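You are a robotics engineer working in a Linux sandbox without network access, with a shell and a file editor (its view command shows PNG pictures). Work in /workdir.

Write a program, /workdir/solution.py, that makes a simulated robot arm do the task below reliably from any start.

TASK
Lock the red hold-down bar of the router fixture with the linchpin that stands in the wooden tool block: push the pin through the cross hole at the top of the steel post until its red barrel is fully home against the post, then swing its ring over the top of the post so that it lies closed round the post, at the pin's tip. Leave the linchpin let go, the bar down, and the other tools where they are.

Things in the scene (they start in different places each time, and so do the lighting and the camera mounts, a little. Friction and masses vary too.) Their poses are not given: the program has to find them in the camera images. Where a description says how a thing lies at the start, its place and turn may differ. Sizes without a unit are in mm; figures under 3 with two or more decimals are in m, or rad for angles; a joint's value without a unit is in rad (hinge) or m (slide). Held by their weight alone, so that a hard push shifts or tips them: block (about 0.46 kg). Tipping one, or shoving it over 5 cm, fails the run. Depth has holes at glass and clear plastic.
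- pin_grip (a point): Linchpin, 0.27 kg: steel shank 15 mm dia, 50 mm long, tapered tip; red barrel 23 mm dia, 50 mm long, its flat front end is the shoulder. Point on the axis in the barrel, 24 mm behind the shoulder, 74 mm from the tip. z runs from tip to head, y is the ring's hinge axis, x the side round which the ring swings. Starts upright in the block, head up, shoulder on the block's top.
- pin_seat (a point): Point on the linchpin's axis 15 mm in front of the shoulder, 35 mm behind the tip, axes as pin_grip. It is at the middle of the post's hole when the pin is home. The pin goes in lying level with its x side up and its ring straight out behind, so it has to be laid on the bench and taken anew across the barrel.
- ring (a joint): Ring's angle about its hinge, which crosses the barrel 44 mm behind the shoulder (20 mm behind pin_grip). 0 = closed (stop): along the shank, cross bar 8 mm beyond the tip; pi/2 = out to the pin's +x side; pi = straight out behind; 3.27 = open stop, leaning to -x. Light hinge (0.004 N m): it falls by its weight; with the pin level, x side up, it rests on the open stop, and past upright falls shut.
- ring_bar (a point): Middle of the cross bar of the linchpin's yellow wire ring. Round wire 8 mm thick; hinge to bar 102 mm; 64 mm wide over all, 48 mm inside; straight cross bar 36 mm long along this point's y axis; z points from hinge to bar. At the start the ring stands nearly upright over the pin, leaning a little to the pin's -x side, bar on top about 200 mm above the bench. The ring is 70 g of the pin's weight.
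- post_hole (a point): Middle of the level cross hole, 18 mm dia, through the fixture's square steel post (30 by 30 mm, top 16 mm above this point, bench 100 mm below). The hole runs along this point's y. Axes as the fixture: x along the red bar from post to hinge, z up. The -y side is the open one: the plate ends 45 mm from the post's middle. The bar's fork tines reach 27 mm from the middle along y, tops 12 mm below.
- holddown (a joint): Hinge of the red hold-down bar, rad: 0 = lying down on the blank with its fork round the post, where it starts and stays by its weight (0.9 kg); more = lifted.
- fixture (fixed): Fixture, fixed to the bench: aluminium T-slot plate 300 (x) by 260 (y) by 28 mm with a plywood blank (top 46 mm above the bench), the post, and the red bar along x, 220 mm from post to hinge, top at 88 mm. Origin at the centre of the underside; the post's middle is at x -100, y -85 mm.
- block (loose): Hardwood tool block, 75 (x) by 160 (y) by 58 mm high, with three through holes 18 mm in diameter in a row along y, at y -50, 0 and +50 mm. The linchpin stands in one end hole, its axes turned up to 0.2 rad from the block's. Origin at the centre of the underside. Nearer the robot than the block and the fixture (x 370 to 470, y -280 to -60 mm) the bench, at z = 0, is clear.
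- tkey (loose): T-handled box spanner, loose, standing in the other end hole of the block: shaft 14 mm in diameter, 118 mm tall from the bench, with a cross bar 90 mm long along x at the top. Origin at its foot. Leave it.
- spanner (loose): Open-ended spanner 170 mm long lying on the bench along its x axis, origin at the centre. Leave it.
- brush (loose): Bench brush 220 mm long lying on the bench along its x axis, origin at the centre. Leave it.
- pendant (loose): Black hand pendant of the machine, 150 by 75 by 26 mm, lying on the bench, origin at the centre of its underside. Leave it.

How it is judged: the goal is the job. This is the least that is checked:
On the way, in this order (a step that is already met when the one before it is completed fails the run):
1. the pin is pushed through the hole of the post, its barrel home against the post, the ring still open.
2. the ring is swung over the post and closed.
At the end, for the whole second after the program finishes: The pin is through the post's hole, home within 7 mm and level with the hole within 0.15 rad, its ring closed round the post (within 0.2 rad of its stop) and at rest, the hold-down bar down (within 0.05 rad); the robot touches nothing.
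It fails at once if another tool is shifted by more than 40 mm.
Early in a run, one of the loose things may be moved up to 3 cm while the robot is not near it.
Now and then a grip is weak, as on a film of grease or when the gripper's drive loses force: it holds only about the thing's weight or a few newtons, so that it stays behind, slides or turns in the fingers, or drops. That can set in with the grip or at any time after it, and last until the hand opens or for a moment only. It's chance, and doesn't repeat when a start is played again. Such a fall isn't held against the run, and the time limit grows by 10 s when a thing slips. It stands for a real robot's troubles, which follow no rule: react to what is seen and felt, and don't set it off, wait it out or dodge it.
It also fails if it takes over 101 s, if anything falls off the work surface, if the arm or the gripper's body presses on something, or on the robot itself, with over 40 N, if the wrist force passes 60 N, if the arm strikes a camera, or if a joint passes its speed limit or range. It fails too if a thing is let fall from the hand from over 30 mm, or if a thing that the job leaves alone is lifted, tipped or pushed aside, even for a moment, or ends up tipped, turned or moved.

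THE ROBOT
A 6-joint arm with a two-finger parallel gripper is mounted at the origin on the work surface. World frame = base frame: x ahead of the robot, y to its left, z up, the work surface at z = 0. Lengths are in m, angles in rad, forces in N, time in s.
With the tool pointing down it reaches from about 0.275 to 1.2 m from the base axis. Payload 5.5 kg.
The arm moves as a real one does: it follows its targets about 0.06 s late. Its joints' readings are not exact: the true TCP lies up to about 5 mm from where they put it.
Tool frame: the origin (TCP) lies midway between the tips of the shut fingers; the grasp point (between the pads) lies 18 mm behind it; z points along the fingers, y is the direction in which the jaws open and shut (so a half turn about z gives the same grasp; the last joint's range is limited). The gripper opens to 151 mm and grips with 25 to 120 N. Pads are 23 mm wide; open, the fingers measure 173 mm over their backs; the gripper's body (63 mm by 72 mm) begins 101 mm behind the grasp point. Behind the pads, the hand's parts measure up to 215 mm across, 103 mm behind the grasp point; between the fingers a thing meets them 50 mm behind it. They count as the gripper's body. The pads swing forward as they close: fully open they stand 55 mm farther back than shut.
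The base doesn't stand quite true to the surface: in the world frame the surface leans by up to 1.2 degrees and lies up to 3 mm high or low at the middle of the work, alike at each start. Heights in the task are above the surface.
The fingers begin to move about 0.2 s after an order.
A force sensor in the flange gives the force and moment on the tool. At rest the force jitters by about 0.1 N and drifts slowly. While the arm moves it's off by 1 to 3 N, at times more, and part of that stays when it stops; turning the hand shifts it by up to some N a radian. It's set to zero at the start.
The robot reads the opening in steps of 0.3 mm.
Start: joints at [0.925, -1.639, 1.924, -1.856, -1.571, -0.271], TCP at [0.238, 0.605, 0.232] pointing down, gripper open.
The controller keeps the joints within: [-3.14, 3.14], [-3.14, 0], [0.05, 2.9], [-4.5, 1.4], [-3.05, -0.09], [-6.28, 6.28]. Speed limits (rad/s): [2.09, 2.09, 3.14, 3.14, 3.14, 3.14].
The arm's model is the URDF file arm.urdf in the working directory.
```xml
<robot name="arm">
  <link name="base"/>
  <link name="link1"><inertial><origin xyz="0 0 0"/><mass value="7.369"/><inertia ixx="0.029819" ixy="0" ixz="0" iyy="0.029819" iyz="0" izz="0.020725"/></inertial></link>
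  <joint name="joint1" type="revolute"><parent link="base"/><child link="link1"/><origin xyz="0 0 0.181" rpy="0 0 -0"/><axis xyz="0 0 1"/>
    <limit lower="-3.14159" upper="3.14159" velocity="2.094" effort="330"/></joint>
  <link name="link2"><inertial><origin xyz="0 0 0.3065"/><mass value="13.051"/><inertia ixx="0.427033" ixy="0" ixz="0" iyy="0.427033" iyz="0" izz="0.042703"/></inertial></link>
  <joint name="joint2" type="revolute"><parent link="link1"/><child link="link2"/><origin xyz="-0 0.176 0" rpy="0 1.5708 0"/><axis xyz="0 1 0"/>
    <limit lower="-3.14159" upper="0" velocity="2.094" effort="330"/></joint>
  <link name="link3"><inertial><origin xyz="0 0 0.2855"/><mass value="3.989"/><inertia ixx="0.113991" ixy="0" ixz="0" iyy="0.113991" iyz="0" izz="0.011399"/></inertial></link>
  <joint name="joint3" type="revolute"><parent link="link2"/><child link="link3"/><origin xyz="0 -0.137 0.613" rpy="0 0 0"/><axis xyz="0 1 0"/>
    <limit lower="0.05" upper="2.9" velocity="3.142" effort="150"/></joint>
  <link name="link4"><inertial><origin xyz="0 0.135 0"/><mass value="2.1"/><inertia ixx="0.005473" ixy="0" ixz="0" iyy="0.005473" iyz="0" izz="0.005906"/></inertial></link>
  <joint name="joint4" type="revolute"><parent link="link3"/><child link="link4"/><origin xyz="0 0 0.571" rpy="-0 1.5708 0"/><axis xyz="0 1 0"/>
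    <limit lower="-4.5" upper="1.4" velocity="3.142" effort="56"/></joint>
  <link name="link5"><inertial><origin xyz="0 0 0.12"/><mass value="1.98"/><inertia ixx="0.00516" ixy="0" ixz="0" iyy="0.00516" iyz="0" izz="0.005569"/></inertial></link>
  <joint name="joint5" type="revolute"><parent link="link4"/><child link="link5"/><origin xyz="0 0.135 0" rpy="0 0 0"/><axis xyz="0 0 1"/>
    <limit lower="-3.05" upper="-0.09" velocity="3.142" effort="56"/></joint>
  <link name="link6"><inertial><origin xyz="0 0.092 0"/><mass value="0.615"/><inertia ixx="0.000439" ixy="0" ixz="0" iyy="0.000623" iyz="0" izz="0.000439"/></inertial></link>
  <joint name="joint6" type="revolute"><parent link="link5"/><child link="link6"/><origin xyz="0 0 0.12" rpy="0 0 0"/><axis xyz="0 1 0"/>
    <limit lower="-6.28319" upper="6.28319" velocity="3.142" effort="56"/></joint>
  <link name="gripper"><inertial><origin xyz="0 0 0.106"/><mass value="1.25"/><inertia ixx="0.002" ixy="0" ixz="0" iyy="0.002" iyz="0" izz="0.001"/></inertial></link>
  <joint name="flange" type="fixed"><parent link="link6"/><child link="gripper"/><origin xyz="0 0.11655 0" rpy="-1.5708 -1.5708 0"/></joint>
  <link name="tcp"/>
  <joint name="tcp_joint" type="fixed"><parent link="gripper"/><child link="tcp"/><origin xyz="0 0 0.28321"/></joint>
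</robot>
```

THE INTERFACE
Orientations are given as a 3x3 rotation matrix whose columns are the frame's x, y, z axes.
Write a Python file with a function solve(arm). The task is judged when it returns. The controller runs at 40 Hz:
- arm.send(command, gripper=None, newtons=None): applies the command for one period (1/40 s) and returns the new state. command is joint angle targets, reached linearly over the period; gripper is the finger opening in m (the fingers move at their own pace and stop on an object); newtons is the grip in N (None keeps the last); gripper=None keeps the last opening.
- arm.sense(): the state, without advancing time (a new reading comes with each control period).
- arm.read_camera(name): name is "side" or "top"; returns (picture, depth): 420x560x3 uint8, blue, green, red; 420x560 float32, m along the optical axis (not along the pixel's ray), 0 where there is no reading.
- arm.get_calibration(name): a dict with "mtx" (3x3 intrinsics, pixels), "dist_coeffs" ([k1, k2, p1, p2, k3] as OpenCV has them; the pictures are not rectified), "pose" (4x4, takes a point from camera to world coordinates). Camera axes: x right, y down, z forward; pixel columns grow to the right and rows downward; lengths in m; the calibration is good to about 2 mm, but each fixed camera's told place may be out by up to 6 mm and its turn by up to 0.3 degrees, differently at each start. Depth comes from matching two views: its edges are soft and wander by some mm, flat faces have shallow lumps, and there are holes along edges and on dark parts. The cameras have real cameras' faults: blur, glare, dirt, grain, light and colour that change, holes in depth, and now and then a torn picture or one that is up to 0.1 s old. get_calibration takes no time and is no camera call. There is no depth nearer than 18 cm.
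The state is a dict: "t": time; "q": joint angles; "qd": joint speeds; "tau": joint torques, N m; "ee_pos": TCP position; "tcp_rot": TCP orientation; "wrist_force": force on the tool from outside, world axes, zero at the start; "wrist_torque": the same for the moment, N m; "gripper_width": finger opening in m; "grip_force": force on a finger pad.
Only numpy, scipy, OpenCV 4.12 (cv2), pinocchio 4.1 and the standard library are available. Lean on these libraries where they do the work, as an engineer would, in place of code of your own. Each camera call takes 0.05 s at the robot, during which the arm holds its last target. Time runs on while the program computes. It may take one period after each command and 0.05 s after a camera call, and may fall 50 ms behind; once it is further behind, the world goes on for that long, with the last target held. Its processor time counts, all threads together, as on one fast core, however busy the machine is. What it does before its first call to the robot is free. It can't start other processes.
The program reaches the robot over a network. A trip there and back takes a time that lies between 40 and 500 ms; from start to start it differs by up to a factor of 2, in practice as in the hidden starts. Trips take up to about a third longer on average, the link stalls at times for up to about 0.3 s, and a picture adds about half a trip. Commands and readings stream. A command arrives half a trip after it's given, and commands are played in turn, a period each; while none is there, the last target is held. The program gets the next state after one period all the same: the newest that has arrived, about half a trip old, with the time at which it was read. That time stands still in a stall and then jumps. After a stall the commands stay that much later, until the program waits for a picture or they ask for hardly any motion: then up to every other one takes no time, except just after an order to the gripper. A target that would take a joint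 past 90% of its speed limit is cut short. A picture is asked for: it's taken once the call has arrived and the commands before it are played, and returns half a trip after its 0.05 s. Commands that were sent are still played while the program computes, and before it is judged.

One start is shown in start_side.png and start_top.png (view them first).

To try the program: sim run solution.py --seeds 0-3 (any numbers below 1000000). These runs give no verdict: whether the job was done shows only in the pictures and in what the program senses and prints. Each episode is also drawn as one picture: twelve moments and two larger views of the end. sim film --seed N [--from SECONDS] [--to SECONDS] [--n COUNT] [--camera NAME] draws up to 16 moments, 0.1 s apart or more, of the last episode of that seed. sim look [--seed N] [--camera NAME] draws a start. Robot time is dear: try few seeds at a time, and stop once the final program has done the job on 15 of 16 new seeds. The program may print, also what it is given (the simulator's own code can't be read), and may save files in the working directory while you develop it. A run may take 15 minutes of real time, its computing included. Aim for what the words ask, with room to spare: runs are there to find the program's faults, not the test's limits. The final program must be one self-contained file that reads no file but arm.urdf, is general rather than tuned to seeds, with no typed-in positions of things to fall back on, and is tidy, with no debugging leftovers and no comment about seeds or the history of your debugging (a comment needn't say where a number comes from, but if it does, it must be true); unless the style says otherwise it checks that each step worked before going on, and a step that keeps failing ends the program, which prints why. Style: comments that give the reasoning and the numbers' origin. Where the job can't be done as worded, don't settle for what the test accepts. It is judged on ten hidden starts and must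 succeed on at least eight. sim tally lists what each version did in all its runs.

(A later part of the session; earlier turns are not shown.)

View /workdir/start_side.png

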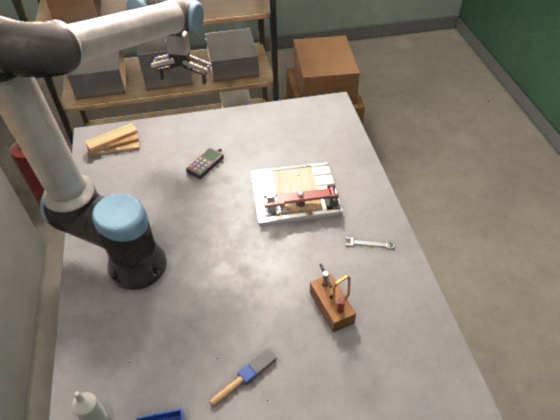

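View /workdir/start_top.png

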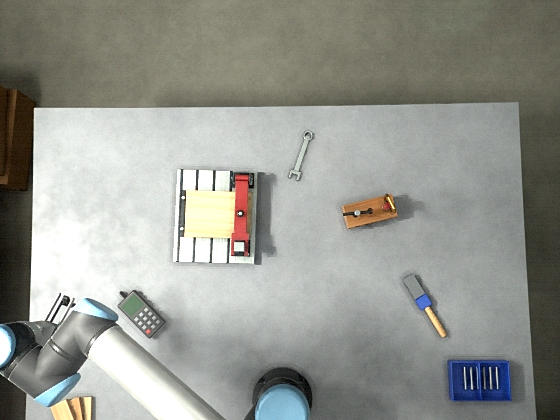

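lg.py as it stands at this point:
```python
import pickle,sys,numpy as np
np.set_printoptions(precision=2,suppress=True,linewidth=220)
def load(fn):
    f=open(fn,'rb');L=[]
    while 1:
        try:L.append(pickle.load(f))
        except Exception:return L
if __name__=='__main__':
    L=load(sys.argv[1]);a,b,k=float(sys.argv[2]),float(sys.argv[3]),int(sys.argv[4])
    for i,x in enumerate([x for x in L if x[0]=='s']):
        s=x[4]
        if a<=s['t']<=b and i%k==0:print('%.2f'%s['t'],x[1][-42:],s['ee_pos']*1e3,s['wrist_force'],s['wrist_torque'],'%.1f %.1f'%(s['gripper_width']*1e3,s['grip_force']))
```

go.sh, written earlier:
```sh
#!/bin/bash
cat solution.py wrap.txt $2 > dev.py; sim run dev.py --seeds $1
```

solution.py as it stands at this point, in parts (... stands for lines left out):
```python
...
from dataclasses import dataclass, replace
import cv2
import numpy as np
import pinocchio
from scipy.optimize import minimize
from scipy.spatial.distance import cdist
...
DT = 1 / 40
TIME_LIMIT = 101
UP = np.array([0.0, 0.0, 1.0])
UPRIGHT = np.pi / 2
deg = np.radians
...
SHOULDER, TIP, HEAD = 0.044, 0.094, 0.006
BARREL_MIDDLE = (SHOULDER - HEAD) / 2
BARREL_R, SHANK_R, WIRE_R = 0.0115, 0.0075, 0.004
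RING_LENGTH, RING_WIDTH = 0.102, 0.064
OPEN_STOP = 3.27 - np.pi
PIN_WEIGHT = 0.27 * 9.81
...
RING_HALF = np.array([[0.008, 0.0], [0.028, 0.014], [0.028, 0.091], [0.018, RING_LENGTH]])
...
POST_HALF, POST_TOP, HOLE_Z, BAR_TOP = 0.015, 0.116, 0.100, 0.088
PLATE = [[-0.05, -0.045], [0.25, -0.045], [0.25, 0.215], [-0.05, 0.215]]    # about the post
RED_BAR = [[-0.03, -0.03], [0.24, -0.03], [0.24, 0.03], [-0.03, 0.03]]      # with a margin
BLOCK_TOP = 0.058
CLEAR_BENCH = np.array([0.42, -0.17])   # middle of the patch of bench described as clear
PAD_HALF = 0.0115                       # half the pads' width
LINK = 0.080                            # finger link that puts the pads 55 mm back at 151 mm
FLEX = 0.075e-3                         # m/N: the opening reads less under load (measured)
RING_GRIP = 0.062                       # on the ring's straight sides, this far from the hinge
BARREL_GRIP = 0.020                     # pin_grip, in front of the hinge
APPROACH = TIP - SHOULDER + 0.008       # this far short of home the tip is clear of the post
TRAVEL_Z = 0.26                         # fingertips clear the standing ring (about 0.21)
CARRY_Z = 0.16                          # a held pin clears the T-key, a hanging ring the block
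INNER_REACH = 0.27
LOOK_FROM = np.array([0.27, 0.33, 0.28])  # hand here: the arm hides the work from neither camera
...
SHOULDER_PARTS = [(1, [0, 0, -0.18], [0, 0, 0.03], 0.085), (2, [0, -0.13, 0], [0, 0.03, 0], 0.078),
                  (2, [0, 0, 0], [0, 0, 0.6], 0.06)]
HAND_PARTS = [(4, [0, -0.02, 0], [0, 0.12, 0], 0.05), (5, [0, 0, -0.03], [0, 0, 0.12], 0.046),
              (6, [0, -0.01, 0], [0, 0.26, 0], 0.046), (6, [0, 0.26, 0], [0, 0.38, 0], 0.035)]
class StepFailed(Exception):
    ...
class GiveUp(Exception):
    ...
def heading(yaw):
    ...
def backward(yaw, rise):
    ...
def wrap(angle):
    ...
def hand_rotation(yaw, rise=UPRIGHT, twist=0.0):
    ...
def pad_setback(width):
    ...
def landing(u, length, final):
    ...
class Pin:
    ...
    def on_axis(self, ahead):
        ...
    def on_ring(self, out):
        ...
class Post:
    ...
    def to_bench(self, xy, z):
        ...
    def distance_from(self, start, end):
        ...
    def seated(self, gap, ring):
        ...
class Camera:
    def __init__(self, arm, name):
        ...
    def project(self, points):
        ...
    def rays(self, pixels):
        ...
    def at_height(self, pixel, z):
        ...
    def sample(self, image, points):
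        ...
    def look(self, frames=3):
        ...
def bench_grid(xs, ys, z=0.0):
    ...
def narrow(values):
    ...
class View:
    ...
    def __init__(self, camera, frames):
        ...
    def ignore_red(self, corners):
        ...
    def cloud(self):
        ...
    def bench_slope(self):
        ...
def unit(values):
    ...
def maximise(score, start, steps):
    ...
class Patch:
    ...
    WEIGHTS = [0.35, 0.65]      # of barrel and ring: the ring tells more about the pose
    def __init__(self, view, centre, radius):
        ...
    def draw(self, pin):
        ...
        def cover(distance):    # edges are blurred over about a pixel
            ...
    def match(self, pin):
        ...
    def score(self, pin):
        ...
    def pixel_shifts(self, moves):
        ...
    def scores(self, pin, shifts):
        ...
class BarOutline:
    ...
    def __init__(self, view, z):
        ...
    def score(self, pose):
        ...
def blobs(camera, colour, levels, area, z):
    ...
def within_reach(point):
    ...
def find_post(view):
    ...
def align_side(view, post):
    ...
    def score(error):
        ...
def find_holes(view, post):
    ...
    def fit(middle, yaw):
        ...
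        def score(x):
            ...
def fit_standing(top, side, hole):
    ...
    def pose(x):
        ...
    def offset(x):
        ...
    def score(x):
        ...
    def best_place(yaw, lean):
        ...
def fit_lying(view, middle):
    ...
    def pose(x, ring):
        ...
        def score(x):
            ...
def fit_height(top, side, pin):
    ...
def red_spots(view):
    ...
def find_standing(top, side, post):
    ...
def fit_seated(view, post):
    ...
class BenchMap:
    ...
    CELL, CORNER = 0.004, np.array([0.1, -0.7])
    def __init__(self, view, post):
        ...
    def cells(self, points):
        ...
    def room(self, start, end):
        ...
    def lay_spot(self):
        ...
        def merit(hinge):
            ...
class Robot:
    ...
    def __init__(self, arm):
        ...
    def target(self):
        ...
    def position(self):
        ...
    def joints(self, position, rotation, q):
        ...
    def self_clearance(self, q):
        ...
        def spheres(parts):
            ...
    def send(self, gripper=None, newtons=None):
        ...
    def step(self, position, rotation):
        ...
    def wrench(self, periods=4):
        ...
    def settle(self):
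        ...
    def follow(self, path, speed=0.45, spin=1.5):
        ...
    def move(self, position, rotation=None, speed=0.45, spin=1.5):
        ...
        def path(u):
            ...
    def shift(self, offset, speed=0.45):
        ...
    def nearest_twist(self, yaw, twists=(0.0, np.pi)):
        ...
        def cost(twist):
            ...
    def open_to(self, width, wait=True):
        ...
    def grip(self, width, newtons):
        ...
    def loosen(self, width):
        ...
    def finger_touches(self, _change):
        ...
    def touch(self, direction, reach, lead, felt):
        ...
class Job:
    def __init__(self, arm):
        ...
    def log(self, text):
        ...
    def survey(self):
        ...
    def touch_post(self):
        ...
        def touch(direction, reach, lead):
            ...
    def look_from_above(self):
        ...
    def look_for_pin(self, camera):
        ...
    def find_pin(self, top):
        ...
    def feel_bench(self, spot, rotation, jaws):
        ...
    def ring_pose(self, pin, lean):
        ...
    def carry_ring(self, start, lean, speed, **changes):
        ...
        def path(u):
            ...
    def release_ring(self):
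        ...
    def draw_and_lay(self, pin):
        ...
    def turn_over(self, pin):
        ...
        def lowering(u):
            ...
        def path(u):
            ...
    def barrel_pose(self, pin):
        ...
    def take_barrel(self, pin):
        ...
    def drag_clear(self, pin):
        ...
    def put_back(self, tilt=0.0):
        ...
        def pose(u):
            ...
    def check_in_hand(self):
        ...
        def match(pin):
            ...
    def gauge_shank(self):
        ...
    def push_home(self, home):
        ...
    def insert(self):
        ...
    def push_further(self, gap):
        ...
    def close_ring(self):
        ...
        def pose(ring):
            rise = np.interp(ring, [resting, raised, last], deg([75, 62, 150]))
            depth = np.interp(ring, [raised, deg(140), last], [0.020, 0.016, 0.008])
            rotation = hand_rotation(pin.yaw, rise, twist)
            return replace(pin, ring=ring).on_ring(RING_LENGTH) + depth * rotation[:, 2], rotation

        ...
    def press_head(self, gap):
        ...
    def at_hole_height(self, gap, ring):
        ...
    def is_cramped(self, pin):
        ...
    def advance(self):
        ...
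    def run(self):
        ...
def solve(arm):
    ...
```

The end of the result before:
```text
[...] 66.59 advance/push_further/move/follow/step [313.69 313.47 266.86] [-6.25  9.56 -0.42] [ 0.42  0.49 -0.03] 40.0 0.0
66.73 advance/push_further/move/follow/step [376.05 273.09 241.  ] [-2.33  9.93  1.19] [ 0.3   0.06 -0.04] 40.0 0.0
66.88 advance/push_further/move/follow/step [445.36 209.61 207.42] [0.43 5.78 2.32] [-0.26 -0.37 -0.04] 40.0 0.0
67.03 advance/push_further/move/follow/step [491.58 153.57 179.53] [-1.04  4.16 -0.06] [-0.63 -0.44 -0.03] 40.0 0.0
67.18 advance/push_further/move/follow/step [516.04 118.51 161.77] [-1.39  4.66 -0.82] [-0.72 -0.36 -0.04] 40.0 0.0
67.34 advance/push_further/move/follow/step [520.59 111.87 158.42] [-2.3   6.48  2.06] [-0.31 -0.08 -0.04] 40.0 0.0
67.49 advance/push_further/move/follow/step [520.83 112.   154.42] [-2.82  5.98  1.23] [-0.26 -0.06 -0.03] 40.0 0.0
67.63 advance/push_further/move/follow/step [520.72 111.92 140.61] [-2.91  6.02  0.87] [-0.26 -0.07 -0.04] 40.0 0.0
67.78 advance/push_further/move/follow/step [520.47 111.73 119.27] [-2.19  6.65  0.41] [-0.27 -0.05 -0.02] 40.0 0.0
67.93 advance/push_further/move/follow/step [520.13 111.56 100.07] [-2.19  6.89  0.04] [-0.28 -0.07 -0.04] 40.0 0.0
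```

```bash
cd /workdir && python3 lg.py data/r_7185316753.pkl 56 68.6 8;  python3 lg.py data/r_7185401016.pkl 57 62.5 6; sim film --seed 22 --from 56 --to 62 --n 16 --camera side > o2.txt; python3 - <<'E'
import cv2,numpy as np,re
im=cv2.imread(re.findall(r'/workdir\S+',open('/workdir/o2.txt').read())[0]);h,w=im.shape[0]//4,im.shape[1]//4
T=[cv2.resize(im[r*h+int(h*.42):r*h+int(h*.8),c*w+int(w*.38):c*w+int(w*.62)],(200,250),interpolation=cv2.INTER_CUBIC) for r in range(4) for c in range(4)]
cv2.imwrite('z.png',np.vstack([np.hstack(T[i:i+8]) for i in range(0,16,8)]))
E
```

View /workdir/z.png

```text
56.13 solve/run/advance/close_ring/grip [ 499.28 -173.47   64.29] [0.27 2.84 1.2 ] [-0.53 -0.14 -0.02] 5.8 27.0
56.33 run/advance/close_ring/follow/step [ 499.25 -173.52   64.31] [0.34 2.56 0.92] [-0.67 -0.17 -0.03] 5.8 27.0
56.53 run/advance/close_ring/follow/step [ 499.12 -173.38   68.72] [ 0.2   3.26 -0.49] [-0.93 -0.22  0.01] 5.8 26.6
56.73 run/advance/close_ring/follow/step [ 499.22 -172.99   83.78] [-0.54  0.96 -2.8 ] [-1.71 -0.37 -0.08] 5.8 26.3
56.93 run/advance/close_ring/follow/step [ 499.26 -170.64  100.17] [-0.27  0.39 -1.37] [-2.19 -0.58 -0.21] 5.8 26.0
57.12 solve/run/advance/close_ring/open_to [ 499.11 -169.02  106.31] [ 1.16  2.2  -1.27] [-2.21 -0.63 -0.26] 5.8 25.8
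57.33 solve/run/advance/close_ring/open_to [ 499.07 -168.84  106.53] [ 1.46  0.96 -1.3 ] [-2.47 -0.64 -0.27] 5.8 25.9
57.53 run/advance/close_ring/follow/step [ 498.95 -168.65  106.55] [0.49 2.16 0.51] [-1.53 -0.2   0.04] 15.1 0.1
57.73 run/advance/close_ring/follow/step [ 498.93 -168.59  106.77] [0.13 2.03 0.09] [-1.59 -0.2   0.06] 15.1 0.2
57.93 run/advance/close_ring/follow/step [ 498.9  -168.32  109.41] [0.4  2.19 0.3 ] [-1.7  -0.24  0.05] 15.1 0.4
58.13 run/advance/close_ring/follow/step [ 498.8  -167.01  116.61] [-0.79  0.81 -0.09] [-1.63 -0.2   0.08] 15.1 0.4
58.33 run/advance/close_ring/follow/step [ 498.55 -163.41  129.2 ] [ 0.46 -0.47  0.42] [-1.98 -0.22  0.09] 15.1 1.1
58.53 run/advance/close_ring/follow/step [ 497.95 -155.41  146.27] [-0.55 -3.79  2.72] [-2.58 -0.24  0.1 ] 15.1 2.3
58.73 run/advance/close_ring/follow/step [ 496.65 -141.09  164.04] [-0.93 -1.05  2.07] [-1.24 -0.16  0.07] 15.1 1.1
58.93 run/advance/close_ring/follow/step [ 493.82 -117.16  179.55] [0.03 0.28 1.01] [-0.06 -0.03  0.06] 15.1 0.3
59.13 run/advance/close_ring/follow/step [490.64 -89.03 187.34] [-1.59  2.44  0.5 ] [0.74 0.06 0.04] 15.1 0.1
59.33 run/advance/close_ring/follow/step [487.28 -59.77 185.53] [-0.06  1.39  0.4 ] [1.41 0.15 0.02] 15.1 0.0
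59.53 run/advance/close_ring/follow/step [484.26 -34.14 175.11] [-0.59  0.86  0.76] [1.9  0.19 0.03] 15.1 0.1
59.73 run/advance/close_ring/follow/step [481.97 -15.19 159.71] [0.52 1.12 0.2 ] [2.39 0.21 0.01] 15.1 0.1
59.93 run/advance/close_ring/follow/step [480.28  -1.45 145.44] [ 0.21  1.21 -0.44] [ 2.66  0.26 -0.  ] 15.1 0.1
60.13 run/advance/close_ring/follow/step [479.27   6.88 133.8 ] [-0.26  0.81 -0.75] [ 2.83  0.29 -0.01] 15.1 0.1
60.33 run/advance/close_ring/follow/step [478.76  10.99 126.17] [ 0.27  0.14 -0.02] [ 2.91  0.29 -0.01] 15.1 0.1
60.53 run/advance/close_ring/follow/step [478.59  12.53 122.84] [0.17 0.35 0.48] [ 2.92  0.29 -0.01] 15.1 0.1
60.73 close_ring/shift/move/follow/step [478.6   12.79 122.3 ] [ 0.11 -0.21  0.02] [ 2.87  0.3  -0.01] 15.1 0.1
60.93 close_ring/shift/move/follow/step [478.34  14.96 122.16] [-0.09 -0.79  0.27] [ 2.82  0.29 -0.01] 15.1 0.1
61.13 close_ring/shift/move/follow/step [477.38  23.65 121.41] [-0.52  0.07  1.29] [ 2.75  0.3  -0.02] 15.1 0.0
61.33 close_ring/shift/move/follow/step [476.32  33.58 120.57] [ 0.42  0.05 -0.04] [ 2.8   0.28 -0.  ] 15.1 0.0
61.53 close_ring/shift/move/follow/step [475.9   37.54 120.24] [-0.32 -0.57  0.02] [ 2.77  0.31 -0.01] 15.1 0.0
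61.73 close_ring/shift/move/follow/step [474.66  42.81 133.21] [-0.17 -1.05 -2.47] [ 3.03  0.35 -0.05] 15.1 0.0
61.93 close_ring/press_head/move/follow/step [474.57  57.54 169.03] [-0.42  0.8   2.41] [2.42 0.29 0.01] 15.1 0.0
62.13 close_ring/press_head/move/follow/step [473.96  57.74 170.17] [-0.13  0.25 -0.85] [ 2.79  0.31 -0.  ] 15.1 0.0
62.33 close_ring/press_head/move/follow/step [474.13  56.2  170.02] [-0.11  1.03  0.51] [2.83 0.29 0.03] 0.0 0.0
62.53 close_ring/press_head/move/follow/step [474.72  51.08 169.91] [-1.1   0.74 -0.36] [2.78 0.4  0.03] 0.0 0.0
62.73 close_ring/press_head/move/follow/step [475.7   41.97 169.71] [ 0.1   1.11 -0.31] [2.68 0.54 0.03] 0.0 0.0
62.93 close_ring/press_head/move/follow/step [477.11  28.67 169.46] [ 0.04  0.98 -0.16] [2.5  0.67 0.01] 0.0 0.0
63.13 close_ring/press_head/move/follow/step [478.87  11.82 169.12] [-0.55  0.48  0.03] [ 2.22  0.81 -0.  ] 0.0 0.0
63.33 close_ring/press_head/move/follow/step [481.07  -7.48 168.88] [0.3  1.14 0.84] [ 1.79  0.88 -0.01] 0.0 0.0
63.53 close_ring/press_head/move/follow/step [483.37 -27.95 168.59] [-0.92  0.06 -0.01] [ 1.37  0.89 -0.03] 0.0 0.0
63.73 close_ring/press_head/move/follow/step [485.73 -48.15 168.45] [-0.92 -0.3   0.68] [ 0.95  0.75 -0.03] 0.0 0.0
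63.92 close_ring/press_head/move/follow/step [487.79 -65.88 168.28] [0.34 0.34 0.24] [ 0.61  0.58 -0.01] 0.0 0.0
64.13 close_ring/press_head/move/follow/step [489.63 -81.9  168.01] [ 0.82 -1.    0.78] [ 0.29  0.33 -0.01] 0.0 0.0
64.33 close_ring/press_head/move/follow/step [490.92 -93.25 167.78] [ 1.24 -1.25 -0.17] [ 0.07  0.11 -0.  ] 0.0 0.0
64.53 close_ring/press_head/move/follow/step [ 491.72 -100.35  167.62] [ 0.36 -0.82 -0.18] [-0.02  0.01  0.03] 0.0 0.0
64.73 close_ring/press_head/move/follow/step [ 492.09 -103.6   167.58] [ 1.06 -0.65  0.51] [-0.01 -0.03 -0.01] -0.0 0.0
64.93 close_ring/press_head/move/follow/step [ 492.13 -104.22  167.55] [ 0.34 -0.44 -0.51] [-0.01 -0.03  0.  ] 0.0 0.0
65.12 close_ring/press_head/move/follow/step [ 492.37 -104.41  161.94] [ 0.38 -0.48  1.74] [ 0.02 -0.01  0.02] 0.0 0.0
65.33 close_ring/press_head/move/follow/step [ 492.08 -104.56  131.02] [ 1.09 -0.14  1.73] [0.03 0.02 0.01] 0.0 0.0
65.53 advance/close_ring/press_head/touch/settle [ 491.47 -104.52  102.22] [ 1.71 -1.24 -0.73] [-0.   -0.02  0.03] 0.0 0.0
65.73 advance/close_ring/press_head/touch/wrench [ 491.58 -104.64   97.35] [ 1.14 -0.97  0.2 ] [-0.   -0.04 -0.  ] 0.0 0.0
65.93 advance/close_ring/press_head/touch/step [ 491.71 -104.7    97.55] [ 1.2  -1.03  0.04] [-0.05 -0.04 -0.01] 0.0 0.0
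66.13 advance/close_ring/press_head/touch/step [ 491.53 -103.01   97.53] [ 0.66 -0.43  0.42] [ 0.01 -0.03 -0.01] 0.0 0.0
66.33 advance/close_ring/press_head/touch/step [ 491.3  -101.15   97.51] [ 1.05 -0.86 -0.18] [ 0.   -0.03 -0.  ] 0.0 0.0
66.53 advance/close_ring/press_head/touch/step [491.09 -99.18  97.51] [ 0.3  -1.5   0.19] [ 0.   -0.02  0.03] 0.0 0.0
66.72 advance/close_ring/press_head/touch/step [490.88 -97.39  97.49] [ 0.73 -0.65  0.52] [ 0.   -0.02  0.  ] 0.0 0.0
66.93 advance/close_ring/press_head/touch/step [490.67 -95.42  97.5 ] [ 0.98 -1.61  0.67] [-0.17 -0.05  0.03] 0.0 0.2
67.13 run/advance/close_ring/press_head/touch [490.67 -94.47  97.83] [  1.22 -14.71  -2.25] [-5.43 -0.39  0.08] -0.0 6.8
67.33 press_head/shift/move/follow/step [490.78 -96.21  97.54] [ 0.89 -0.9   0.25] [-0.03 -0.03 -0.  ] -0.0 0.0
67.53 advance/look_from_above/move/follow/step [491.05 -98.94  97.5 ] [ 0.74 -0.42  0.52] [-0.01 -0.02 -0.01] 0.0 0.0
67.73 advance/look_from_above/move/follow/step [ 490.76 -100.76  102.52] [ 2.38 -0.6  -2.81] [ 0.01 -0.04 -0.02] -0.0 0.0
67.92 advance/look_from_above/move/follow/step [ 491.65 -100.75  148.03] [ 1.61 -0.2   1.81] [-0.01 -0.04  0.03] 0.0 0.0
68.13 advance/look_from_above/move/follow/step [ 492.04 -100.5   166.17] [ 0.86 -0.81 -0.56] [-0.12 -0.02 -0.  ] 0.0 0.0
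68.33 advance/look_from_above/move/follow/step [491.58 -83.85 170.36] [ 0.01 -3.81 -1.09] [-0.43 -0.03  0.04] -0.0 0.0
68.53 advance/look_from_above/move/follow/step [487.53 -19.8  187.61] [ 1.89 -3.56 -1.57] [-0.54 -0.22  0.02] 0.0 0.0
57.14 run/advance/close_ring/follow/step [315.8  122.74  85.72] [ 0.34  2.45 -1.66] [-2.04  0.05 -0.29] 5.8 26.4
57.29 run/advance/close_ring/follow/step [316.57 124.66  97.53] [ 0.11  0.83 -2.04] [-2.42  0.11 -0.34] 5.8 26.0
57.44 solve/run/advance/close_ring/open_to [317.02 126.01 103.3 ] [ 1.64 -1.23 -1.7 ] [-2.82  0.27 -0.36] 5.8 25.9
57.59 solve/run/advance/close_ring/open_to [317.04 126.22 103.97] [ 0.92 -1.19 -2.02] [-3.17  0.3  -0.37] 5.8 25.9
57.74 solve/run/advance/close_ring/open_to [316.94 126.51 103.95] [0.46 1.25 0.15] [-1.7   0.46  0.03] 12.2 0.1
57.89 run/advance/close_ring/follow/step [316.92 126.6  103.94] [0.55 1.47 0.09] [-1.61  0.41  0.02] 15.1 0.1
58.04 run/advance/close_ring/follow/step [316.9  126.64 103.97] [0.6  1.56 0.01] [-1.64  0.44  0.02] 15.1 0.1
58.19 run/advance/close_ring/follow/step [316.92 126.68 104.57] [0.67 1.48 0.15] [-1.72  0.42  0.03] 15.1 0.2
58.34 run/advance/close_ring/follow/step [316.99 126.91 106.65] [-0.43  1.79 -0.01] [-1.84  0.4   0.03] 15.1 0.3
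58.49 run/advance/close_ring/follow/step [317.17 127.57 110.91] [-0.48  1.62 -0.73] [-1.84  0.39  0.02] 15.1 0.4
58.64 run/advance/close_ring/follow/step [317.54 129.06 117.63] [-0.37 -0.04 -0.73] [-1.7   0.43  0.01] 15.1 0.4
58.79 run/advance/close_ring/follow/step [318.25 131.95 126.8 ] [ 0.4   1.25 -0.69] [-1.6   0.35  0.02] 15.1 0.4
58.94 run/advance/close_ring/follow/step [319.54 136.79 138.13] [-1.27 -3.08  1.94] [-2.55  0.52  0.03] 15.1 2.0
59.09 run/advance/close_ring/follow/step [321.67 144.41 150.85] [-1.15 -7.23  6.77] [-3.7   0.82  0.01] 15.1 3.9
59.23 run/advance/close_ring/follow/step [324.17 155.46 162.45] [0.37 0.64 2.44] [-0.9   0.15  0.03] 15.1 0.7
59.39 run/advance/close_ring/follow/step [327.77 171.17 173.66] [0.62 1.06 2.06] [-0.3   0.06  0.01] 15.1 0.3
59.54 run/advance/close_ring/follow/step [332.07 188.92 181.38] [-1.79  1.77  0.77] [ 0.24 -0.11  0.04] 15.1 0.2
59.69 run/advance/close_ring/follow/step [336.81 208.38 184.97] [ 0.    2.67 -0.35] [ 0.69 -0.19  0.05] 15.1 0.1
59.84 run/advance/close_ring/follow/step [341.53 228.05 183.88] [0.17 2.32 0.52] [ 1.2  -0.31  0.02] 15.1 0.0
59.99 run/advance/close_ring/follow/step [345.92 246.39 178.49] [-0.09  1.89 -0.11] [ 1.54 -0.37  0.02] 15.1 0.0
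60.14 run/advance/close_ring/follow/step [349.67 262.18 169.77] [ 1.75  1.77 -1.52] [ 1.94 -0.48  0.03] 15.1 0.1
60.29 run/advance/close_ring/follow/step [352.62 274.72 159.09] [-0.04  1.89  0.39] [ 2.24 -0.57  0.07] 15.1 0.1
60.44 run/advance/close_ring/follow/step [354.93 284.71 148.68] [-0.16  2.19 -0.65] [ 2.45 -0.62  0.05] 15.1 0.1
60.59 run/advance/close_ring/follow/step [356.78 292.6  139.56] [ 0.71  0.47 -1.19] [ 2.62 -0.65  0.02] 15.1 0.1
60.74 run/advance/close_ring/follow/step [358.01 297.88 131.7 ] [-0.2   2.49 -2.22] [ 2.72 -0.65  0.06] 15.1 0.1
60.89 run/advance/close_ring/follow/step [358.76 301.15 125.76] [ 0.06  0.22 -1.55] [ 2.81 -0.68  0.01] 15.1 0.1
61.04 run/advance/close_ring/follow/step [359.2 303.  121.9] [ 0.35  1.01 -0.87] [ 2.86 -0.71  0.02] 15.1 0.1
61.19 run/advance/close_ring/follow/step [359.4  303.85 119.96] [-0.1   0.89 -1.05] [ 2.85 -0.7   0.02] 15.1 0.1
61.34 close_ring/shift/move/follow/step [359.48 304.11 119.41] [-0.31  0.58 -0.88] [ 2.8  -0.68  0.03] 15.1 0.1
61.49 close_ring/shift/move/follow/step [359.52 304.32 119.42] [-0.11  0.38 -0.82] [ 2.77 -0.67  0.02] 15.1 0.1
61.63 close_ring/shift/move/follow/step [360.08 306.73 119.22] [-0.42  0.33 -1.1 ] [ 2.74 -0.65  0.  ] 15.1 0.1
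61.79 close_ring/shift/move/follow/step [361.72 313.48 118.62] [-0.29  0.01 -1.29] [ 2.75 -0.65  0.01] 15.1 0.1
61.94 close_ring/shift/move/follow/step [363.6  321.27 117.89] [-0.39  0.92 -0.87] [ 2.7  -0.64  0.03] 15.1 0.0
62.09 close_ring/shift/move/follow/step [364.95 326.82 117.38] [-0.01  1.4  -1.18] [ 2.7  -0.63  0.05] 15.1 0.0
62.24 close_ring/shift/move/follow/step [365.33 328.45 117.23] [-0.68  0.73 -0.78] [ 2.69 -0.64  0.05] 15.1 0.0
62.39 close_ring/shift/move/follow/step [365.74 331.6  126.  ] [ 0.09 -0.9  -5.09] [ 2.96 -0.69 -0.  ] 15.1 0.0
```

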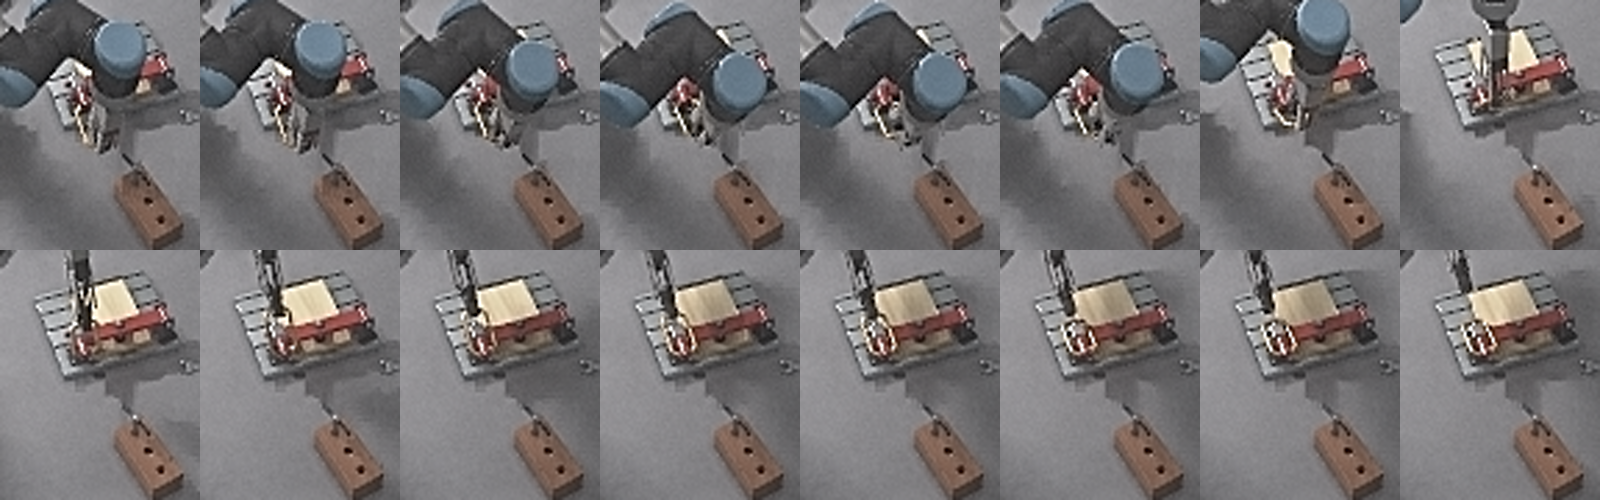

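```bash
cd /workdir && python3 - <<'E'
s=open('solution.py').read()
a='''            depth = np.interp(ring, [raised, deg(140), last], [0.020, 0.016, 0.008])
'''
assert a in s
s=s.replace(a,'''            # The fingers draw back as they lift, or the bar would wedge on the pad.
            depth = np.interp(ring, [raised, deg(55), deg(140), last], [0.022, 0.015, 0.015, 0.008])
''')
open('solution.py','w').write(s)
E
awk 'length>108{print FNR": "$0}' solution.py; ./go.sh 14,60 | tee o.txt; sim tally | tail -2;  python3 - <<'E'
from lg import load
import re,numpy as np
for f in re.findall(r'data/r_\d+.pkl',open('/workdir/o.txt').read()):
    L=[x for x in load(f) if x[0]=='s']
    C=[x[4] for x in L if 'close_ring/follow' in x[1] and x[4]['gripper_width']>.012]
    print('cage finger',max(c['grip_force'] for c in C),'wrist',max(np.linalg.norm(x[4]['wrist_force']) for x in L if 'close_ring/follow' in x[1]))
E
```

```text
454:         _, guess = max((best_place(yaw, lean) for yaw in np.arange(-np.pi, 0, 0.15)), key=lambda fit: fit[0])
seed 14: ran (68.03 s, 0.96 s of it while the program computed)
  peaks (forces smoothed over 0.04 s; joint_speed as a share of its limit): {'wrist_N': 24.82, 'joint_speed': 0.74}
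  printed:
    LOG data/r_7331944167.pkl
     13.2 s: post felt, 4 mm from where it was seen
     26.3 s: pin laid on the bench
     50.4 s: pin home
     59.1 s: ring swung over
     66.7 s: done: the pin is home and its ring is shut
seed 60: ran (71.58 s, 1.02 s of it while the program computed)
  peaks (forces smoothed over 0.04 s; joint_speed as a share of its limit): {'wrist_N': 23.84, 'joint_speed': 0.74}
  printed:
    LOG data/r_7331944459.pkl
     14.3 s: post felt, 10 mm from where it was seen
     29.3 s: pin laid on the bench
     52.9 s: pin home
     61.4 s: ring swung over
     70.2 s: done: the pin is home and its ring is shut
seed 14 drawn, picture: /workdir/pics/film_173_14.png
seed 60 drawn, picture: /workdir/pics/film_173_60.png
2 run
version 30, dev.py: 2 runs, on seeds 14,60; peak wrist force 25 N, highest fall 0 mm, largest shift of a thing to be left alone 0 mm
The program as it stands hasn't run.
cage finger 0.7017945125699043 wrist 7.6025804258575675
cage finger 0.488969162106514 wrist 6.685836817183721
```

```bash
cd /workdir && python3 - <<'E'
s=open('solution.py').read()
a='''        _, guess = max((best_place(yaw, lean) for yaw in np.arange(-np.pi, 0, 0.15)), key=lambda fit: fit[0])
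'''
s=s.replace(a,'''        places = [best_place(yaw, lean) for yaw in np.arange(-np.pi, 0, 0.15)]
        _, guess = max(places, key=lambda place: place[0])
''')
open('solution.py','w').write(s)
E
for n in $(grep -oP '^\s*def \K\w+|^[A-Z_]+(?= =)' solution.py); do c=$(grep -o "\b$n\b" solution.py | wc -l); [ $c -lt 2 ] && echo unused $n; done; grep -n -i "dbg\|seed" solution.py; md5sum solution.py
for r in 140-143 144-147; do sim run solution.py --seeds $r | grep -v "laid\|pin home\|swung\|printed\|drawn\|post felt"; sim tally | tail -1; done
```

```text
4976faf0d487c968c1943e2115d75b94  solution.py
seed 140: ran (69.03 s, 0.85 s of it while the program computed)
  peaks (forces smoothed over 0.04 s; joint_speed as a share of its limit): {'wrist_N': 25.98, 'joint_speed': 0.74}
     67.7 s: done: the pin is home and its ring is shut
seed 141: ran (70.4 s, 0.87 s of it while the program computed)
  peaks (forces smoothed over 0.04 s; joint_speed as a share of its limit): {'wrist_N': 24.72, 'joint_speed': 0.74}
     69.0 s: done: the pin is home and its ring is shut
seed 142: ran (66.78 s, 0.88 s of it while the program computed)
  peaks (forces smoothed over 0.04 s; joint_speed as a share of its limit): {'wrist_N': 19.75, 'joint_speed': 0.74}
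     65.4 s: done: the pin is home and its ring is shut
seed 143: ran (66.75 s, 0.87 s of it while the program computed)
  peaks (forces smoothed over 0.04 s; joint_speed as a share of its limit): {'wrist_N': 24.69, 'joint_speed': 0.74}
     65.4 s: done: the pin is home and its ring is shut
4 run
version 31, solution.py as it stands: 4 runs, on seeds 140-143; peak wrist force 26 N, highest fall 0 mm, largest shift of a thing to be left alone 0 mm
seed 144: ran (69.68 s, 0.91 s of it while the program computed)
  peaks (forces smoothed over 0.04 s; joint_speed as a share of its limit): {'wrist_N': 24.99, 'joint_speed': 0.74}
     68.3 s: done: the pin is home and its ring is shut
seed 145: ran (70.23 s, 0.88 s of it while the program computed)
  peaks (forces smoothed over 0.04 s; joint_speed as a share of its limit): {'wrist_N': 22.05, 'joint_speed': 0.74}
     68.9 s: done: the pin is home and its ring is shut
seed 146: ran (67.23 s, 0.92 s of it while the program computed)
  peaks (forces smoothed over 0.04 s; joint_speed as a share of its limit): {'wrist_N': 23.7, 'joint_speed': 0.74}
     65.9 s: done: the pin is home and its ring is shut
seed 147: ran (67.73 s, 0.8 s of it while the program computed)
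  peaks (forces smoothed over 0.04 s; joint_speed as a share of its limit): {'wrist_N': 22.41, 'joint_speed': 0.74}
     66.4 s: done: the pin is home and its ring is shut
4 run
version 31, solution.py as it stands: 8 runs, on seeds 140-147; peak wrist force 26 N, highest fall 0 mm, largest shift of a thing to be left alone 0 mm
```

```bash
cd /workdir && for r in 148-151 152-155; do sim run solution.py --seeds $r | grep -v "laid\|pin home\|swung\|printed\|drawn\|post felt"; sim tally | tail -1; done; python3 - <<'E'
import cv2,glob,numpy as np
T=[]
for s in range(140,156):
    im=cv2.imread(sorted(glob.glob(f'pics/film_*_{s}.png'))[-1])
    z=np.hstack([im[830:1010,130:430],cv2.resize(im[830:940,805:951],(240,180),interpolation=cv2.INTER_CUBIC)])
    cv2.putText(z,str(s),(4,16),0,.6,(0,255,255),2);T.append(z)
T+=[0*z]*2
cv2.imwrite('z.png',np.vstack([np.hstack(T[i:i+3]) for i in range(0,18,3)]))
E
md5sum solution.py
```

View /workdir/z.png

```text
seed 148: ran (70.35 s, 0.98 s of it while the program computed)
  peaks (forces smoothed over 0.04 s; joint_speed as a share of its limit): {'wrist_N': 28.23, 'joint_speed': 0.75}
     69.0 s: done: the pin is home and its ring is shut
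seed 149: ran (67.09 s, 0.95 s of it while the program computed)
  peaks (forces smoothed over 0.04 s; joint_speed as a share of its limit): {'wrist_N': 27.12, 'joint_speed': 0.74}
     65.8 s: done: the pin is home and its ring is shut
seed 150: ran (68.97 s, 0.79 s of it while the program computed)
  peaks (forces smoothed over 0.04 s; joint_speed as a share of its limit): {'wrist_N': 26.08, 'joint_speed': 0.74}
     67.6 s: done: the pin is home and its ring is shut
seed 151: ran (68.55 s, 0.97 s of it while the program computed)
  peaks (forces smoothed over 0.04 s; joint_speed as a share of its limit): {'wrist_N': 18.17, 'joint_speed': 0.74}
     67.2 s: done: the pin is home and its ring is shut
4 run
version 31, solution.py as it stands: 12 runs, on seeds 140-151; peak wrist force 28 N, highest fall 0 mm, largest shift of a thing to be left alone 0 mm
seed 152: ran (74.66 s, 0.92 s of it while the program computed)
  peaks (forces smoothed over 0.04 s; joint_speed as a share of its limit): {'wrist_N': 28.83, 'joint_speed': 0.74}
     73.3 s: done: the pin is home and its ring is shut
seed 153: ran (70.58 s, 0.83 s of it while the program computed)
  peaks (forces smoothed over 0.04 s; joint_speed as a share of its limit): {'wrist_N': 28.43, 'joint_speed': 0.73}
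     69.2 s: done: the pin is home and its ring is shut
seed 154: ran (75.03 s, 0.94 s of it while the program computed)
  peaks (forces smoothed over 0.04 s; joint_speed as a share of its limit): {'wrist_N': 24.8, 'joint_speed': 0.75}
     35.0 s: the grip on the barrel gave way; looking again
     73.7 s: done: the pin is home and its ring is shut
seed 155: ran (66.72 s, 0.79 s of it while the program computed)
  peaks (forces smoothed over 0.04 s; joint_speed as a share of its limit): {'wrist_N': 23.28, 'joint_speed': 0.74}
     65.4 s: done: the pin is home and its ring is shut
4 run
version 31, solution.py as it stands: 16 runs, on seeds 140-155; peak wrist force 29 N, highest fall 0 mm, largest shift of a thing to be left alone 0 mm
4976faf0d487c968c1943e2115d75b94  solution.py
```

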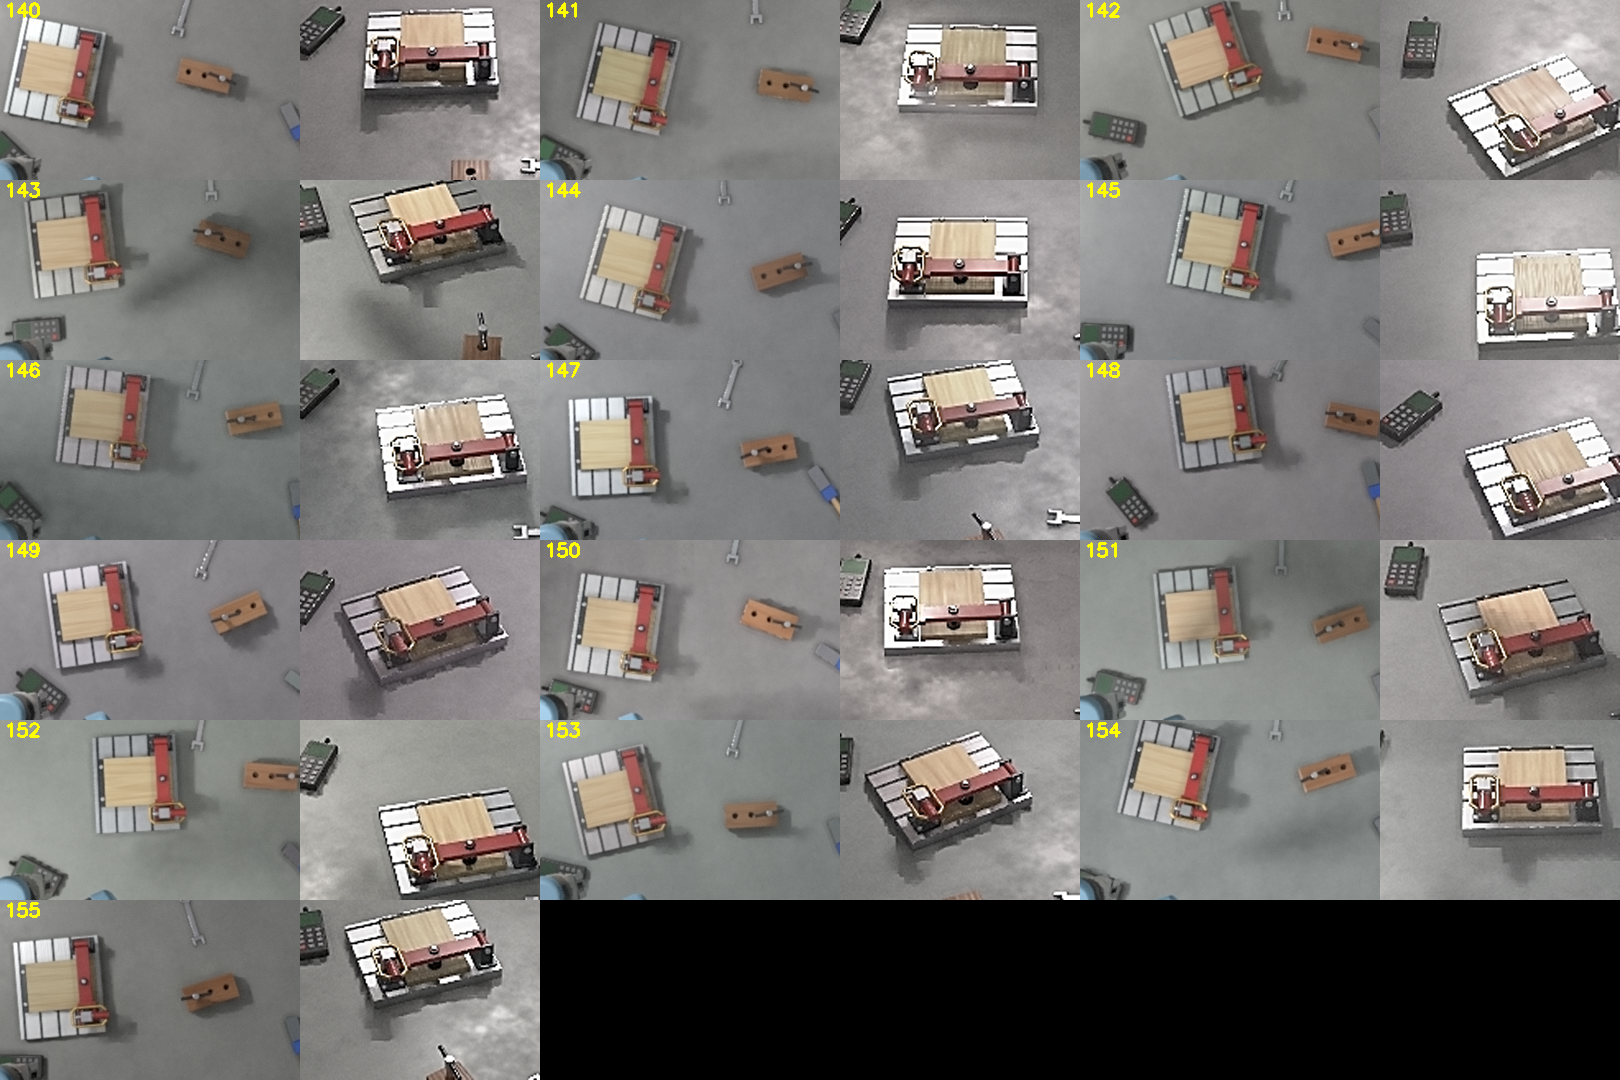

